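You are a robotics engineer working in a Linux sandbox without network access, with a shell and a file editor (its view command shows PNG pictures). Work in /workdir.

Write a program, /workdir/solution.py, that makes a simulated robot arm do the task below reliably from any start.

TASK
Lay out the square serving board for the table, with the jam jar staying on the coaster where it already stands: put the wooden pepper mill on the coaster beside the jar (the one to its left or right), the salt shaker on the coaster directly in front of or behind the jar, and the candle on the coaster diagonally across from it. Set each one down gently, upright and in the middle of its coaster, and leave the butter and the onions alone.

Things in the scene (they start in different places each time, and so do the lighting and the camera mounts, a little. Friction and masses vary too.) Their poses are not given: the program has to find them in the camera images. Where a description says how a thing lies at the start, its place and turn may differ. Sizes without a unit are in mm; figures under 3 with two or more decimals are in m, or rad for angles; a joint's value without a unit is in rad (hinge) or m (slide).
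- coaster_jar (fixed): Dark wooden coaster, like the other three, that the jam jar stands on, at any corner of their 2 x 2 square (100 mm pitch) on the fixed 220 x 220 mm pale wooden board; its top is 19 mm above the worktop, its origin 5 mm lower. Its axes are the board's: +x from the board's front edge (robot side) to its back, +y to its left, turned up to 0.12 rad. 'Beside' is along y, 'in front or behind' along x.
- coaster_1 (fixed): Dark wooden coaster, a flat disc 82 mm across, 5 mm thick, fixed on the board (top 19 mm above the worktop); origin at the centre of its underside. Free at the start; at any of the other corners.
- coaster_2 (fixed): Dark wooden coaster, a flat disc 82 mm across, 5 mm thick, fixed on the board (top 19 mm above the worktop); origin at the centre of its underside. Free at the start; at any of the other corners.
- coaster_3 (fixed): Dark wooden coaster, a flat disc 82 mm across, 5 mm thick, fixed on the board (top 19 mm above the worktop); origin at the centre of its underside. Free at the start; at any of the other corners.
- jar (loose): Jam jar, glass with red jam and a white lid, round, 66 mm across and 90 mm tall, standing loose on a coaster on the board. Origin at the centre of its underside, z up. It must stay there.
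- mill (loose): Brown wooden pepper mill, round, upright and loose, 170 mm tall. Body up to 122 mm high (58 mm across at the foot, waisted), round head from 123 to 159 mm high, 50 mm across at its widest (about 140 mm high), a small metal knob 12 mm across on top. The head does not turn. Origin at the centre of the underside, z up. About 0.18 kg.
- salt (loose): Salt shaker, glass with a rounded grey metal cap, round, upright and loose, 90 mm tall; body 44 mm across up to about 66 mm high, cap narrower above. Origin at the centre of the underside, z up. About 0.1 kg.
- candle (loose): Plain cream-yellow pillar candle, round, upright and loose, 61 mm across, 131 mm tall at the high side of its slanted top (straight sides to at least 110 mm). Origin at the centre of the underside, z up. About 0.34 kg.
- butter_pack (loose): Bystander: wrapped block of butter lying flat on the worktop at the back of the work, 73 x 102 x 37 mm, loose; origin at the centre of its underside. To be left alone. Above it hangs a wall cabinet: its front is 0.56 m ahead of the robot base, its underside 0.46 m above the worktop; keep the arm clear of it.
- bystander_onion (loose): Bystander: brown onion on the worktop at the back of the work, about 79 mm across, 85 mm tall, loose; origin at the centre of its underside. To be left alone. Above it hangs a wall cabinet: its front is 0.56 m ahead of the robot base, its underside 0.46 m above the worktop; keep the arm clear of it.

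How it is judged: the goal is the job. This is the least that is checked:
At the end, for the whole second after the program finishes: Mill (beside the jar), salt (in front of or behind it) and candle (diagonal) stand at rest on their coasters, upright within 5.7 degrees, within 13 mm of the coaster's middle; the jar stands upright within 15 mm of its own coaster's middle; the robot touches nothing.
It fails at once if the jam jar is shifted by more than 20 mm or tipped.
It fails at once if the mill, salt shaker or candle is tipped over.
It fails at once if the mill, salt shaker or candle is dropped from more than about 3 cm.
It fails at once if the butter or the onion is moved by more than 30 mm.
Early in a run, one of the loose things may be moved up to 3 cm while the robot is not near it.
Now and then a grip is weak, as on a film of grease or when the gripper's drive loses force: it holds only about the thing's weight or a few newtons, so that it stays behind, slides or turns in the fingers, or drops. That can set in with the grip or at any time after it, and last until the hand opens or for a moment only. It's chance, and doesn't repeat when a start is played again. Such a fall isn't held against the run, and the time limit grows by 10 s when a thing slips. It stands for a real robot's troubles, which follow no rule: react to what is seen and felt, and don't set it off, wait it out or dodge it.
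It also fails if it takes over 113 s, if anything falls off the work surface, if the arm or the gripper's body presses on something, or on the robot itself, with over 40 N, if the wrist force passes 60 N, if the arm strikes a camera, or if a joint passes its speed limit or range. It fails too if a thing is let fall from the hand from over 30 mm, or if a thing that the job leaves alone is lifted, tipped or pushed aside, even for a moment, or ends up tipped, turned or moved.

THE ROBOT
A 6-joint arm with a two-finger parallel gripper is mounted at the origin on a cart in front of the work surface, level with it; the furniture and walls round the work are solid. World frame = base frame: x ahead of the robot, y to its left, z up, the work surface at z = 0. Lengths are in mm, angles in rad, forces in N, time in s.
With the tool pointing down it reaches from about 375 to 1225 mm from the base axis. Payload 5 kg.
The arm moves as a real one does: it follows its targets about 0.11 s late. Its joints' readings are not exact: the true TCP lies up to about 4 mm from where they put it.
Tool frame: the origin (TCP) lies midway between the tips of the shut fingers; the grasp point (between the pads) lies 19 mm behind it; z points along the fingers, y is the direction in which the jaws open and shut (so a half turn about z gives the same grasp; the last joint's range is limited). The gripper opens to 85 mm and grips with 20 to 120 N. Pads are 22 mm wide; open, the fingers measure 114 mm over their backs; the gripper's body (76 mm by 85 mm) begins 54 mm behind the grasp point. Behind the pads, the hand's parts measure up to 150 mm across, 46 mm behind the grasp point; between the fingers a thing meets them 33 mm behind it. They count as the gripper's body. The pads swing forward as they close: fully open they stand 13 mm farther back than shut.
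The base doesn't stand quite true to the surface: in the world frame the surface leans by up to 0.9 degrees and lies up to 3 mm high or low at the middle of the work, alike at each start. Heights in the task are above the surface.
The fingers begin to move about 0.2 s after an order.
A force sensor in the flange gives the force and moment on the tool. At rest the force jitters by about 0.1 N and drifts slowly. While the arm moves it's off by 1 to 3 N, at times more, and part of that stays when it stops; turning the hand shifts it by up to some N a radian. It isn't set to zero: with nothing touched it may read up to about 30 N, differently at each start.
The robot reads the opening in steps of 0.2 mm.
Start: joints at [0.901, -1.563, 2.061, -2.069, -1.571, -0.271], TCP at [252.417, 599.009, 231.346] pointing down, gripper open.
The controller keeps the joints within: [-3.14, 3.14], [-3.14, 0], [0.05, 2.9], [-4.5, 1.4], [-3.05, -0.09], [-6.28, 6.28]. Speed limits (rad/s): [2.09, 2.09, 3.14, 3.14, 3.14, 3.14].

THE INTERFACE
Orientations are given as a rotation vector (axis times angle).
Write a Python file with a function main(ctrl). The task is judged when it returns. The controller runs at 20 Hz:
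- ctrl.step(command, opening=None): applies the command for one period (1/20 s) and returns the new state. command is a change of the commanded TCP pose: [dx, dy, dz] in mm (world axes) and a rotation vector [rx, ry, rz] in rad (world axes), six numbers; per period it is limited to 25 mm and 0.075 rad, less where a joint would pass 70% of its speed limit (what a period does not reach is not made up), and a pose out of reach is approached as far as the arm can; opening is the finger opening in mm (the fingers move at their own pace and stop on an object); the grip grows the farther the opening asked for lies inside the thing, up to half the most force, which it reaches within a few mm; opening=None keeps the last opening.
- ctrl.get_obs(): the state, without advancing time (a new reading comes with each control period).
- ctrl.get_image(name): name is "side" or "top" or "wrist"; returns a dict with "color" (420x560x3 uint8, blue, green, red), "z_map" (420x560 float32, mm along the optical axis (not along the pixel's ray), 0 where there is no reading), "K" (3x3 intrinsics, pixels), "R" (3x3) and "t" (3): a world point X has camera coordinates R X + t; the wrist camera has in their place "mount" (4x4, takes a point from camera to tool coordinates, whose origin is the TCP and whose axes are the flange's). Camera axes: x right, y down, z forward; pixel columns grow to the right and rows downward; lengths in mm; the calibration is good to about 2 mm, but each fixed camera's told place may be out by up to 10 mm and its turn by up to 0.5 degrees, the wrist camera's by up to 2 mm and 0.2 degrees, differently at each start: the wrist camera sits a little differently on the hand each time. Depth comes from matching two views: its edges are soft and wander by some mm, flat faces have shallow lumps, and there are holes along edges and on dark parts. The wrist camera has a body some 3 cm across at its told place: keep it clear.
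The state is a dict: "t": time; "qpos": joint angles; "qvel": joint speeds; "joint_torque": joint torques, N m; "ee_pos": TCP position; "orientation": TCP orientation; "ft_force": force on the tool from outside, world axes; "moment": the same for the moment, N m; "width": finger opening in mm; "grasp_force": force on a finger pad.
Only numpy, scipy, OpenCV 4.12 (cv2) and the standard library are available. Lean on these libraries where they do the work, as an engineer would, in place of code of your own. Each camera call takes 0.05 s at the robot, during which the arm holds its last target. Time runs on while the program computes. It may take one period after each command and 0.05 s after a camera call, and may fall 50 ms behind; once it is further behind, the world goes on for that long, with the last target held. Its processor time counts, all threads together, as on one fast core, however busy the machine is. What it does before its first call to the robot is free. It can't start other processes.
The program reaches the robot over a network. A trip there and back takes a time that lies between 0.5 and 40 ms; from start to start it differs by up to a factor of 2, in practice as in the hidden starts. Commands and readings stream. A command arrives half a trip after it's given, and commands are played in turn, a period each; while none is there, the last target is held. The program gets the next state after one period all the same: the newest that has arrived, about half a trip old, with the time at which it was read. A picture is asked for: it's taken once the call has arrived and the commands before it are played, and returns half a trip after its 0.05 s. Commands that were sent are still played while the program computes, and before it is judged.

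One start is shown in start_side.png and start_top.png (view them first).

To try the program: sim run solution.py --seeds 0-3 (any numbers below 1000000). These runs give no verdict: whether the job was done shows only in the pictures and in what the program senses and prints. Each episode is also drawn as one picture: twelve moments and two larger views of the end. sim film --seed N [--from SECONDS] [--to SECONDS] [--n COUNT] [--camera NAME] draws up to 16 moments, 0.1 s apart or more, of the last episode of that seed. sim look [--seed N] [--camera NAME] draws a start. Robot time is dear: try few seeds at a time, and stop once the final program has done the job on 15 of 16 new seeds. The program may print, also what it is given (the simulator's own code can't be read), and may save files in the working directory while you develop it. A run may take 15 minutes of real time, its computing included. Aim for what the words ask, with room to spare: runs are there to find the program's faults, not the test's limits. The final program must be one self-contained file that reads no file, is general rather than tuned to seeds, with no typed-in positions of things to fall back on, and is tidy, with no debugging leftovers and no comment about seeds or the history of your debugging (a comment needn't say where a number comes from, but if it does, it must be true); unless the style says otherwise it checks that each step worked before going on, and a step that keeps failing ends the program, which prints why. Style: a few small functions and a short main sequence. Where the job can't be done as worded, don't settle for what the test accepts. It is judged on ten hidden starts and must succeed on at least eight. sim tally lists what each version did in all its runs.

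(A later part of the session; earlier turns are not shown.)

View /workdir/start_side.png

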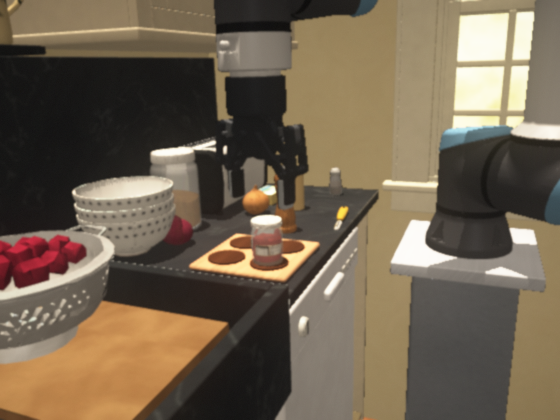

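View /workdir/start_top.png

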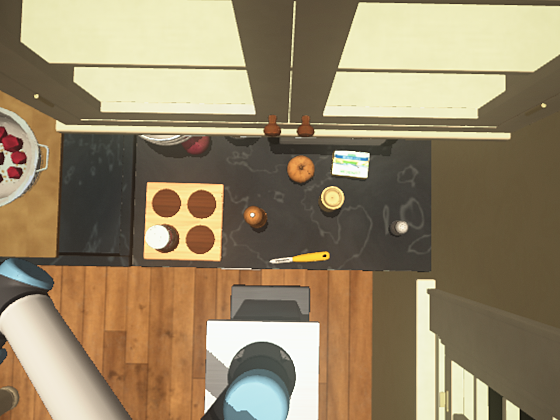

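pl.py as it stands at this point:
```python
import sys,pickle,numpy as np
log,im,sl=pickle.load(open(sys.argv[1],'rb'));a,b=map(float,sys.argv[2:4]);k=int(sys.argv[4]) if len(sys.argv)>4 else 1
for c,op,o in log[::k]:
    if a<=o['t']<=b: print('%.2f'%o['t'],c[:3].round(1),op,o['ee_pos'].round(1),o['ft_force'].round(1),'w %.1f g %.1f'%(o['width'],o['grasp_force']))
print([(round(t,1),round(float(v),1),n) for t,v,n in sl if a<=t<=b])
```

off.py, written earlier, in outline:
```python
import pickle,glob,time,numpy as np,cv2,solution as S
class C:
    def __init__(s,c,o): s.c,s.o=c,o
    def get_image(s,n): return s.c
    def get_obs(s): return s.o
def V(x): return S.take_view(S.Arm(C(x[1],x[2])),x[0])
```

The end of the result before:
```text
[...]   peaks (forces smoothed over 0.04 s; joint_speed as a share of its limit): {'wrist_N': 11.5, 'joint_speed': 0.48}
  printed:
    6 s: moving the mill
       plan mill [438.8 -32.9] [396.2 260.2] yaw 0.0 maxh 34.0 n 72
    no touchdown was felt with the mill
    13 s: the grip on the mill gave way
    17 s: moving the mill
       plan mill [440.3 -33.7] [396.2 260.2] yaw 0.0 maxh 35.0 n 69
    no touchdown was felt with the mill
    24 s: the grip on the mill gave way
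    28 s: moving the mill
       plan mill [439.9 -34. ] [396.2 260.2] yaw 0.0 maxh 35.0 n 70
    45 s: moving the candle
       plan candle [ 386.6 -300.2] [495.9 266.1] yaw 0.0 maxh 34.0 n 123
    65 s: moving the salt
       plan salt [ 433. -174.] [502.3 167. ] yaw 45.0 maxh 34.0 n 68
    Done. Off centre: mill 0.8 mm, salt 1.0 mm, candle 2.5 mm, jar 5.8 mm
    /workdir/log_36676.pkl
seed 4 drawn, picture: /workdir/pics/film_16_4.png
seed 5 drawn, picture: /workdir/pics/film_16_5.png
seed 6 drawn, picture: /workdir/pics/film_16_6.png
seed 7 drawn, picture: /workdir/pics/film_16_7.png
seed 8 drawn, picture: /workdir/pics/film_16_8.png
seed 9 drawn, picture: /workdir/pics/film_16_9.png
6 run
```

```bash
cd /workdir; python3 pl.py log_68617.pkl 43.2 45.5 1;python3 pl.py log_68617.pkl 52.5 54.5 2; python3 pl.py log_36676.pkl 8.8 11 2;  python3 pl.py log_36676.pkl 19.5 22 2; python3 pl.py log_68617.pkl 9 11.5 2
cat > off3.py <<'E'
from off import *
for f in sorted(glob.glob('log_*.pkl')):
    log,im,sl=pickle.load(open(f,'rb'));print(f, 'q2min',min(o['qpos'][1] for _,_,o in log).round(2),'q3max',max(o['qpos'][2] for _,_,o in log).round(2))
    v=V(im[0]);d=S.find_coasters(V(im[2]))['jar']-S.find_coasters(v)['jar']
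    T={}
    P=v.points[v.valid];pl=S.fit_worktop(P);h=S.heights_of(v.points,pl)
    from scipy import ndimage
    L,n=ndimage.label((h>70)&(h<200)&(v.points[...,0]>320)&(v.points[...,0]<580)&(abs(v.points[...,1])<440)&(v.depth>0))
    print('   top',[((v.points[L==i][:,:2].mean(0)+d).round().tolist(),int(np.percentile(h[L==i],95))) for i in range(1,n+1) if (L==i).sum()>60])
    for x in im[3:]:
        if x[2]['ee_pos'][2]<200: continue
        v=V(x)
        for k,t in S.read_scene([v]).things.items():
            if np.linalg.norm(t.xy-v.eye[:2])<175: T.setdefault(k,[]).append('%.0f:(%.0f,%.0f)'%(x[2]['t'],*t.xy))
    for k in T: print('  ',k,*T[k])
E
python3 off3.py
```

View /workdir/pics/film_16_9.png

```text
43.28 [ 0.  0. -0.] None [468.5 -15.  130.9] [  2.5 -13.4   0.2] w 46.2 g 38.1
43.33 [ 0.   0.  -0.1] None [468.5 -15.  130.8] [  2.3 -13.6   0.1] w 46.2 g 38.1
43.38 [ 0.   0.  -0.3] None [468.5 -15.  130.8] [  2.4 -13.3   0.3] w 46.2 g 38.1
43.43 [ 0.   0.  -0.5] None [468.6 -15.  130.7] [  2.7 -13.9   0.2] w 46.2 g 38.1
43.48 [ 0.   0.  -0.5] None [468.6 -15.  130.4] [  2.4 -13.9   0.6] w 46.2 g 38.1
43.53 [ 0.   0.  -0.5] None [468.6 -15.  130. ] [  2.5 -13.5  -0.1] w 46.2 g 38.1
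43.58 [ 0.   0.  -0.3] None [468.6 -15.  129.6] [  2.5 -13.6  -0.7] w 46.2 g 38.1
43.63 [ 0.   0.  -0.1] None [468.5 -15.  129.1] [  2.3 -13.6  -0.8] w 46.2 g 38.1
43.68 [ 0.  0. -0.] None [468.5 -15.  128.8] [  2.7 -13.1  -1. ] w 46.2 g 38.1
43.73 [0. 0. 0.] None [468.5 -15.  128.6] [  3.  -13.2  -0.4] w 46.2 g 38.1
43.78 [0. 0. 0.] None [468.5 -15.  128.6] [  3.  -13.2  -0.4] w 46.2 g 38.1
43.83 [0. 0. 0.] None [468.5 -15.  128.5] [  2.9 -13.5  -0.3] w 46.2 g 38.1
43.88 [0. 0. 0.] None [468.5 -15.  128.5] [  2.7 -13.4  -0.4] w 46.2 g 38.1
43.93 [ 0.   0.  -0.3] None [468.5 -15.  128.5] [  2.7 -13.6  -0.2] w 46.2 g 38.1
43.98 [ 0.   0.  -0.3] None [468.6 -15.  128.4] [  2.7 -13.2  -0.2] w 46.2 g 38.1
44.03 [ 0.   0.  -0.3] None [468.6 -15.  128.3] [  2.8 -13.2  -0.2] w 46.2 g 38.1
44.08 [ 0.   0.  -0.3] None [468.6 -15.  128. ] [  2.8 -13.6   0.2] w 46.2 g 38.1
44.13 [ 0.   0.  -0.3] None [468.5 -15.  127.7] [  3.1 -13.9   0.2] w 46.2 g 38.1
44.18 [ 0.   0.  -0.3] None [468.5 -15.  127.4] [  3.  -13.2   0. ] w 46.2 g 38.1
44.23 [ 0.   0.  -0.3] None [468.5 -15.  127.1] [  2.9 -14.    0.1] w 46.2 g 38.1
44.28 [ 0.   0.  -0.3] None [468.5 -15.  126.8] [  3.3 -13.8   0.5] w 46.2 g 38.1
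44.33 [ 0.   0.  -0.3] None [468.6 -15.  126.5] [  3.1 -13.4   2.5] w 46.2 g 38.3
44.38 [ 0.   0.  -0.3] None [468.7 -15.1 126.4] [  3.1 -13.7   5. ] w 46.2 g 38.5
44.43 [ 0.  -0.   0.7] None [468.8 -15.1 126.2] [  3.2 -13.6   5.6] w 46.2 g 38.5
44.48 [0. 0. 0.] None [468.9 -15.1 126.2] [  3.2 -13.5   4.2] w 46.2 g 38.5
44.53 [0. 0. 0.] None [468.8 -15.1 126.3] [  2.9 -13.9   2.6] w 46.2 g 38.4
44.58 [0. 0. 0.] None [468.7 -15.1 126.4] [  3.  -13.8   1.9] w 46.2 g 38.3
44.63 [0. 0. 0.] None [468.7 -15.1 126.4] [  2.9 -14.    1.7] w 46.2 g 38.3
44.68 [0. 0. 0.] None [468.7 -15.1 126.4] [  3.1 -14.    1.7] w 46.2 g 38.3
44.73 [0. 0. 0.] 72 [468.7 -15.1 126.4] [  3.  -13.9   1.4] w 46.2 g 38.3
44.78 [0. 0. 0.] 72 [468.7 -15.1 126.4] [  2.9 -14.    1.6] w 46.2 g 38.3
44.83 [0. 0. 0.] 72 [468.7 -15.1 126.4] [  3.  -14.2   1.7] w 46.2 g 38.3
44.88 [0. 0. 0.] 72 [468.7 -15.1 126.4] [  3.  -14.1   1.5] w 46.2 g 38.3
44.93 [0. 0. 0.] 72 [468.7 -15.1 126.3] [  2.8 -13.8   2. ] w 51.1 g 0.0
44.98 [0. 0. 0.] 72 [468.7 -15.  126.3] [  2.8 -13.7   1.7] w 58.2 g 0.0
45.03 [0. 0. 0.] 72 [468.7 -15.  126.3] [  2.6 -13.9   1.7] w 65.5 g 0.1
45.08 [0. 0. 0.] 72 [468.7 -15.  126.3] [  2.8 -13.4   1.5] w 71.5 g 0.1
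45.13 [0. 0. 0.] None [468.7 -15.  126.3] [  2.8 -13.7   1.8] w 71.9 g 0.1
45.18 [0. 0. 0.] None [468.7 -15.  126.3] [  2.8 -13.6   1.6] w 71.9 g 0.1
45.23 [-0.1  0.   0.3] None [468.7 -15.  126.3] [  2.9 -13.7   1.6] w 71.9 g 0.1
45.28 [-0.3  0.   1.2] None [468.6 -15.1 126.4] [  2.9 -13.9   1.5] w 71.9 g 0.1
45.33 [-0.7  0.   2.8] None [468.5 -15.1 126.9] [  3.1 -13.3   1.3] w 71.9 g 0.1
45.38 [-1.2  0.   4.6] None [468.1 -15.  128.1] [  2.6 -13.3   1.1] w 71.9 g 0.1
45.43 [-1.7  0.   6.2] None [467.3 -15.  130.7] [  3.1 -14.4   0.7] w 71.9 g 0.1
45.48 [-1.9  0.   7.1] None [466.2 -15.  134.9] [  2.8 -14.   -0.1] w 71.9 g 0.1
[]
52.54 [0. 0. 0.] 40 [467.1   4.8 121.1] [  3.3 -13.9   2. ] w 48.2 g 3.5
52.70 [0.  0.  0.1] None [467.1   4.8 121.1] [  3.3 -14.    1.8] w 48.2 g 3.4
52.80 [0. 0. 0.] None [467.1   4.8 121.1] [  3.1 -13.9   1.5] w 48.2 g 3.4
52.90 [0. 0. 0.] None [467.1   4.8 121.1] [  3.2 -14.    1.6] w 48.2 g 3.4
53.00 [0. 0. 0.] None [467.1   4.8 121.1] [  3.  -13.8   1.5] w 48.2 g 3.4
53.17 [0. 0. 0.] None [467.1   4.8 121.1] [  3.1 -14.    1.6] w 48.2 g 3.4
53.27 [0. 0. 0.] None [467.1   4.8 121.1] [  3.1 -14.    1.6] w 48.2 g 3.4
53.37 [ 0.   0.  -0.3] None [467.2   4.8 121. ] [  3.4 -13.9   2. ] w 48.2 g 3.4
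53.47 [ 0.   0.  -0.3] None [467.2   4.8 120.6] [  2.7 -13.8   2. ] w 48.2 g 3.4
53.57 [ 0.   0.  -0.3] None [467.2   4.8 120. ] [  2.8 -13.8   2.5] w 48.2 g 3.4
53.67 [ 0.   0.  -0.3] None [467.1   4.8 119.4] [  2.3 -13.8   2.6] w 48.2 g 3.4
53.77 [ 0.   0.  -0.3] None [467.1   4.8 118.8] [  2.2 -14.1   2.3] w 48.2 g 3.4
53.87 [ 0.   0.  -0.3] None [467.1   4.8 118.2] [  2.6 -13.6   2.8] w 48.2 g 3.4
53.97 [ 0.   0.  -0.3] None [467.1   4.8 117.6] [  2.6 -13.7   2.8] w 48.2 g 3.4
54.07 [ 0.   0.  -0.3] None [467.1   4.8 117. ] [  2.3 -13.7   2.6] w 48.2 g 3.4
54.17 [0. 0. 0.] 72 [467.1   4.8 116.4] [  2.8 -13.9   2.3] w 48.2 g 3.4
54.27 [0. 0. 0.] 72 [467.1   4.8 116.1] [  2.7 -13.8   1.9] w 48.2 g 3.4
54.37 [0. 0. 0.] 72 [467.1   4.8 116. ] [  2.6 -13.9   1.8] w 52.8 g 0.0
54.47 [0. 0. 0.] 72 [467.1   4.8 116. ] [  2.6 -13.9   1.7] w 67.3 g 0.0
[(53.0, 0.6, 9827)]
8.84 [0. 0. 0.] 40 [443.8 -34.1 121.1] [-8.6 -5.5 -9. ] w 71.9 g 0.0
8.94 [0. 0. 0.] 40 [443.9 -34.1 121.1] [-8.5 -5.4 -9.1] w 67.3 g 0.0
9.04 [0. 0. 0.] 40 [443.9 -34.1 121.1] [-8.6 -5.7 -9. ] w 52.8 g 0.0
9.14 [0. 0. 0.] 40 [444.3 -34.3 121.6] [-9.  -4.4 -2.2] w 46.4 g 60.6
9.24 [0. 0. 0.] 40 [444.3 -34.3 121.6] [-8.8 -4.4 -2.3] w 46.4 g 60.6
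9.34 [0. 0. 0.] 40 [444.  -34.2 121.3] [ -9.   -5.4 -10.1] w 47.1 g 24.9
9.44 [0. 0. 0.] 40 [443.8 -34.1 121.1] [-8.6 -5.7 -9.4] w 48.0 g 6.2
9.60 [0.  0.  0.1] None [443.8 -34.1 121.1] [-8.5 -5.6 -9.4] w 48.0 g 5.8
9.70 [0. 0. 0.] None [443.8 -34.1 121.1] [-8.5 -5.5 -9.3] w 48.0 g 5.8
9.80 [0. 0. 0.] None [443.8 -34.1 121.1] [-8.7 -5.7 -8.9] w 48.0 g 5.8
9.90 [0. 0. 0.] None [443.9 -34.1 121.1] [-8.8 -5.6 -8.7] w 48.0 g 5.8
10.06 [0. 0. 0.] None [443.9 -34.1 121.1] [-8.9 -5.7 -9. ] w 48.0 g 5.8
10.16 [0. 0. 0.] None [443.9 -34.1 121.1] [-8.9 -5.6 -8.9] w 48.0 g 5.8
10.26 [ 0.   0.  -0.3] None [443.9 -34.1 121.1] [-8.7 -5.5 -8.7] w 48.0 g 5.8
10.36 [ 0.   0.  -0.3] None [443.9 -34.1 120.6] [-8.5 -5.8 -9.1] w 48.0 g 5.7
10.46 [ 0.   0.  -0.3] None [443.9 -34.1 120. ] [-8.6 -5.7 -8.8] w 48.0 g 5.7
10.56 [ 0.   0.  -0.3] None [443.9 -34.1 119.4] [-8.6 -5.6 -8.8] w 48.0 g 5.7
10.66 [ 0.   0.  -0.3] None [443.9 -34.1 118.8] [-8.7 -6.  -9. ] w 48.0 g 5.8
10.76 [ 0.   0.  -0.3] None [443.9 -34.1 118.2] [-8.7 -6.1 -8.3] w 48.0 g 5.8
10.86 [ 0.   0.  -0.3] None [443.9 -34.1 117.6] [-8.7 -5.9 -8.1] w 48.0 g 5.8
10.96 [ 0.   0.  -0.3] None [443.9 -34.1 117. ] [-8.6 -5.7 -8.3] w 48.0 g 5.8
[(9.9, 0.6, 9447)]
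19.52 [ 2.   0.  -7.6] None [432.8 -35.3 168.6] [-8.2 -5.8 -9.3] w 71.9 g 0.0
19.62 [ 2.   0.  -7.3] None [436.9 -35.3 153.4] [-10.2  -6.   -8.8] w 71.9 g 0.0
19.73 [ 1.3  0.  -4.8] None [440.7 -35.3 138.7] [-8.4 -6.1 -9.2] w 71.9 g 0.0
19.82 [ 0.3  0.  -1.2] None [443.5 -35.2 127.6] [-8.1 -5.6 -9.7] w 71.9 g 0.0
19.93 [0. 0. 0.] None [444.8 -35.1 122.4] [-8.7 -6.3 -9.7] w 71.9 g 0.0
20.02 [0. 0. 0.] None [445.2 -35.1 121.2] [-8.7 -5.7 -9.6] w 71.9 g 0.0
20.12 [0. 0. 0.] 40 [445.3 -35.2 121.2] [-9.  -5.8 -9.3] w 71.9 g 0.0
20.23 [0. 0. 0.] 40 [445.3 -35.2 121.2] [-9.  -5.8 -9.3] w 71.9 g 0.0
20.32 [0. 0. 0.] 40 [445.4 -35.2 121.2] [-8.7 -5.7 -9.5] w 67.3 g 0.0
20.43 [0. 0. 0.] 40 [445.4 -35.2 121.2] [-8.9 -5.7 -9.2] w 52.8 g 0.0
20.52 [0. 0. 0.] 40 [445.7 -35.4 121.6] [-10.   -5.9  -3. ] w 46.2 g 60.7
20.62 [0. 0. 0.] 40 [445.7 -35.4 121.6] [-9.7 -5.6 -3.3] w 46.2 g 60.7
20.73 [0. 0. 0.] 40 [445.7 -35.4 121.6] [-8.6 -6.3 -9.6] w 46.4 g 48.7
20.82 [0. 0. 0.] 40 [445.4 -35.2 121.2] [-8.7 -6.3 -8.8] w 48.0 g 5.5
20.99 [0.  0.  0.1] None [445.4 -35.2 121.2] [-8.5 -6.4 -8.5] w 48.0 g 5.2
21.09 [0. 0. 0.] None [445.4 -35.2 121.2] [-8.7 -6.  -9.1] w 48.0 g 5.2
21.19 [0. 0. 0.] None [445.4 -35.2 121.2] [-8.6 -6.2 -9.2] w 48.0 g 5.2
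21.29 [0. 0. 0.] None [445.4 -35.2 121.2] [-8.8 -6.3 -9.1] w 48.0 g 5.2
21.46 [0. 0. 0.] None [445.4 -35.2 121.2] [-8.7 -6.3 -9. ] w 48.0 g 5.2
21.56 [0. 0. 0.] None [445.4 -35.2 121.2] [-8.7 -6.3 -9.1] w 48.0 g 5.2
21.66 [ 0.   0.  -0.3] None [445.4 -35.2 121.2] [-8.8 -5.9 -8.7] w 48.0 g 5.2
21.76 [ 0.   0.  -0.3] None [445.4 -35.2 120.7] [-9.  -6.  -8.7] w 48.0 g 5.2
21.86 [ 0.   0.  -0.3] None [445.4 -35.2 120.1] [-8.9 -5.9 -8.9] w 48.0 g 5.2
21.96 [ 0.   0.  -0.3] None [445.4 -35.2 119.5] [-8.9 -5.8 -8.7] w 48.0 g 5.2
[(21.3, 0.6, 9624)]
9.03 [0. 0. 0.] 30 [ 390.4 -354.    38.7] [  2.7 -13.3   1.9] w 61.9 g 0.0
9.13 [0. 0. 0.] 30 [ 390.4 -354.    38.7] [  2.7 -13.3   1.8] w 61.9 g 0.0
9.23 [0. 0. 0.] 30 [ 390.4 -354.1   38.7] [  2.7 -13.3   1.5] w 57.3 g 0.0
9.33 [0. 0. 0.] 30 [ 390.4 -354.1   38.7] [  2.8 -13.5   1.5] w 42.6 g 0.0
9.43 [0. 0. 0.] 30 [ 390.7 -354.5   39.2] [  0.9 -10.7  13.2] w 35.3 g 58.6
9.53 [0. 0. 0.] 30 [ 390.7 -354.5   39.2] [  1.3 -10.7  12.9] w 35.3 g 58.6
9.63 [0. 0. 0.] 30 [ 390.7 -354.8   39.4] [  2.3 -13.7   9.9] w 36.2 g 32.2
9.73 [0. 0. 0.] 30 [ 390.7 -354.7   39.2] [  2.5 -13.9   9. ] w 37.1 g 19.0
9.89 [0.  0.  0.1] None [ 390.7 -354.6   39.2] [  2.5 -14.1   9.3] w 37.1 g 18.6
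9.99 [0. 0. 0.] None [ 390.7 -354.7   39.3] [  2.3 -13.7   6.2] w 37.1 g 18.1
10.09 [0. 0. 0.] None [ 390.7 -354.8   39.4] [  1.7 -13.3   6.1] w 37.1 g 17.8
10.19 [0. 0. 0.] None [ 390.7 -354.8   39.4] [  1.5 -13.1   6.2] w 37.1 g 17.7
10.35 [0. 0. 0.] None [ 390.7 -354.8   39.4] [  1.5 -13.    6. ] w 37.1 g 17.8
10.45 [0. 0. 0.] None [ 390.7 -354.8   39.4] [  1.5 -13.2   6.2] w 37.1 g 17.8
10.55 [ 0.   0.  -0.3] None [ 390.8 -354.9   39.3] [  1.3 -13.    8.3] w 37.1 g 18.1
10.65 [ 0.   0.  -0.3] None [ 390.8 -355.    39. ] [  1.5 -12.9   9.9] w 37.1 g 19.8
10.75 [ 0.   0.  -0.3] None [ 390.9 -355.1   38.5] [  1.2 -13.   10.6] w 37.1 g 22.5
10.85 [0. 0. 0.] None [ 390.9 -355.1   38.2] [  1.9 -13.2   6. ] w 37.3 g 18.8
10.95 [0. 0. 0.] None [ 390.9 -355.3   38.5] [  2.1 -13.1   5.7] w 37.3 g 17.2
11.05 [0. 0. 0.] None [ 390.9 -355.3   38.6] [  2.2 -12.9   5.5] w 37.3 g 16.9
11.15 [0. 0. 0.] 62 [ 390.9 -355.3   38.6] [  2.2 -12.9   5.7] w 37.3 g 16.8
11.25 [0. 0. 0.] 62 [ 390.9 -355.3   38.6] [  2.1 -12.9   5.4] w 37.3 g 16.8
11.35 [0. 0. 0.] 62 [ 390.9 -355.1   38.5] [  3.  -13.6   2. ] w 49.3 g 0.0
11.45 [0. 0. 0.] 62 [ 390.9 -355.1   38.5] [  3.3 -13.8   1.9] w 61.7 g 0.0
[(10.2, 0.6, 5252)]
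log_36676.pkl q2min -2.29 q3max 2.67
   top [([453.0, -50.0], 164), ([434.0, -174.0], 91), ([408.0, 164.0], 111), ([387.0, -295.0], 125)]
   jar 3:(407,165) 14:(407,165) 26:(407,165) 43:(407,165) 63:(407,165) 81:(407,165)
   mill 4:(439,-34) 7:(439,-34) 16:(440,-35) 18:(440,-35) 27:(440,-35) 30:(440,-35) 43:(397,260) 63:(397,260) 81:(397,260)
   salt 4:(433,-174) 6:(432,-180) 7:(433,-174) 16:(433,-174) 17:(432,-181) 18:(433,-174) 27:(433,-174) 28:(431,-181) 30:(433,-174) 44:(433,-174) 45:(432,-180) 46:(430,-182) 65:(433,-174) 66:(432,-178) 81:(503,166)
   candle 6:(387,-302) 17:(386,-302) 28:(387,-302) 45:(387,-302) 46:(385,-304) 63:(495,264) 81:(495,264)
log_37443.pkl q2min -2.3 q3max 2.81
   top [([491.0, 158.0], 113), ([451.0, -7.0], 124), ([430.0, -160.0], 163), ([367.0, -327.0], 89)]
   jar 3:(490,159) 21:(489,159) 38:(489,159) 58:(490,159)
   mill 4:(440,-151) 6:(439,-154) 7:(440,-153) 21:(499,256) 38:(499,256) 58:(499,256)
   candle 4:(449,-10) 7:(449,-12) 23:(449,-10) 26:(450,-10) 38:(402,267) 58:(402,267)
   salt 7:(367,-329) 42:(363,-334) 58:(392,172)
log_40863.pkl q2min -2.29 q3max 2.83
   top [([471.0, 31.0], 125), ([456.0, -139.0], 164), ([408.0, 272.0], 112), ([399.0, -334.0], 92)]
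   jar 3:(408,273) 25:(408,273) 37:(408,274) 52:(408,274)
   mill 4:(446,-125) 6:(445,-128) 26:(446,-125) 27:(447,-124) 39:(446,-125) 40:(446,-127) 52:(397,180)
   candle 4:(469,31) 26:(469,30) 27:(471,32) 37:(493,170) 52:(493,170)
   salt 6:(400,-338) 7:(398,-341) 25:(503,267) 37:(503,267) 52:(503,267)
log_42776.pkl q2min -2.29 q3max 2.76
   top [([453.0, -1.0], 90), ([434.0, -201.0], 164), ([395.0, -362.0], 125), ([401.0, 182.0], 111)]
   jar 3:(401,184) 22:(401,184) 44:(401,184) 59:(401,184)
   mill 4:(434,-203) 6:(434,-206) 7:(434,-206) 22:(403,287) 44:(403,287) 59:(403,287)
   salt 4:(470,-16) 24:(470,-17) 45:(469,-16) 47:(471,-15) 59:(496,182)
   candle 6:(395,-366) 7:(395,-366) 25:(395,-366) 27:(395,-368) 44:(500,279) 59:(501,279)
log_49440.pkl q2min -2.29 q3max 2.75
   top [([494.0, 194.0], 111), ([458.0, -9.0], 163), ([458.0, -159.0], 92), ([411.0, -388.0], 124)]
   jar 3:(493,194) 20:(493,194) 42:(493,195) 60:(493,194)
   salt 4:(456,-162) 6:(456,-169) 7:(458,-161) 21:(456,-162) 23:(456,-169) 44:(456,-162) 45:(456,-165) 60:(399,191)
   mill 4:(475,-6) 7:(476,-6) 20:(488,294) 42:(488,294) 60:(488,294)
   candle 6:(408,-394) 23:(408,-394) 24:(408,-397) 42:(389,288) 60:(389,288)
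log_68617.pkl q2min -2.37 q3max 2.84
   top [([499.0, 277.0], 112), ([466.0, -14.0], 163), ([434.0, -185.0], 125), ([393.0, -349.0], 88)]
   jar 3:(499,281) 16:(498,281) 37:(499,281) 48:(499,281) 57:(499,281) 70:(498,281) 86:(499,281)
   candle 4:(452,-178) 6:(451,-181) 17:(452,-178) 19:(451,-181) 39:(452,-178) 40:(452,-178) 49:(452,-178) 50:(452,-177) 59:(452,-178) 60:(453,-177) 71:(452,-178) 73:(451,-180) 86:(393,194)
   mill 4:(463,-15) 17:(463,-15) 39:(463,-15) 40:(464,-15) 49:(461,4) 50:(462,5) 59:(462,6) 60:(462,7) 70:(492,186) 86:(492,186)
   salt 6:(387,-352) 7:(385,-354) 19:(388,-351) 20:(386,-354) 37:(401,291) 48:(401,291) 57:(401,291) 70:(401,291) 86:(401,291)
log_74063.pkl q2min -2.29 q3max 2.73
   top [([512.0, 235.0], 111), ([492.0, -219.0], 161), ([477.0, -69.0], 89), ([417.0, -375.0], 126)]
   jar 3:(513,236) 20:(513,236) 37:(512,236) 56:(513,236)
   salt 4:(474,-72) 7:(475,-73) 20:(414,241) 37:(414,241) 56:(414,241)
   candle 6:(413,-379) 23:(413,-379) 24:(416,-380) 40:(413,-379) 41:(413,-381) 56:(406,145)
   mill 6:(470,-234) 7:(471,-231) 23:(470,-234) 24:(471,-234) 37:(505,139) 56:(505,139)
```

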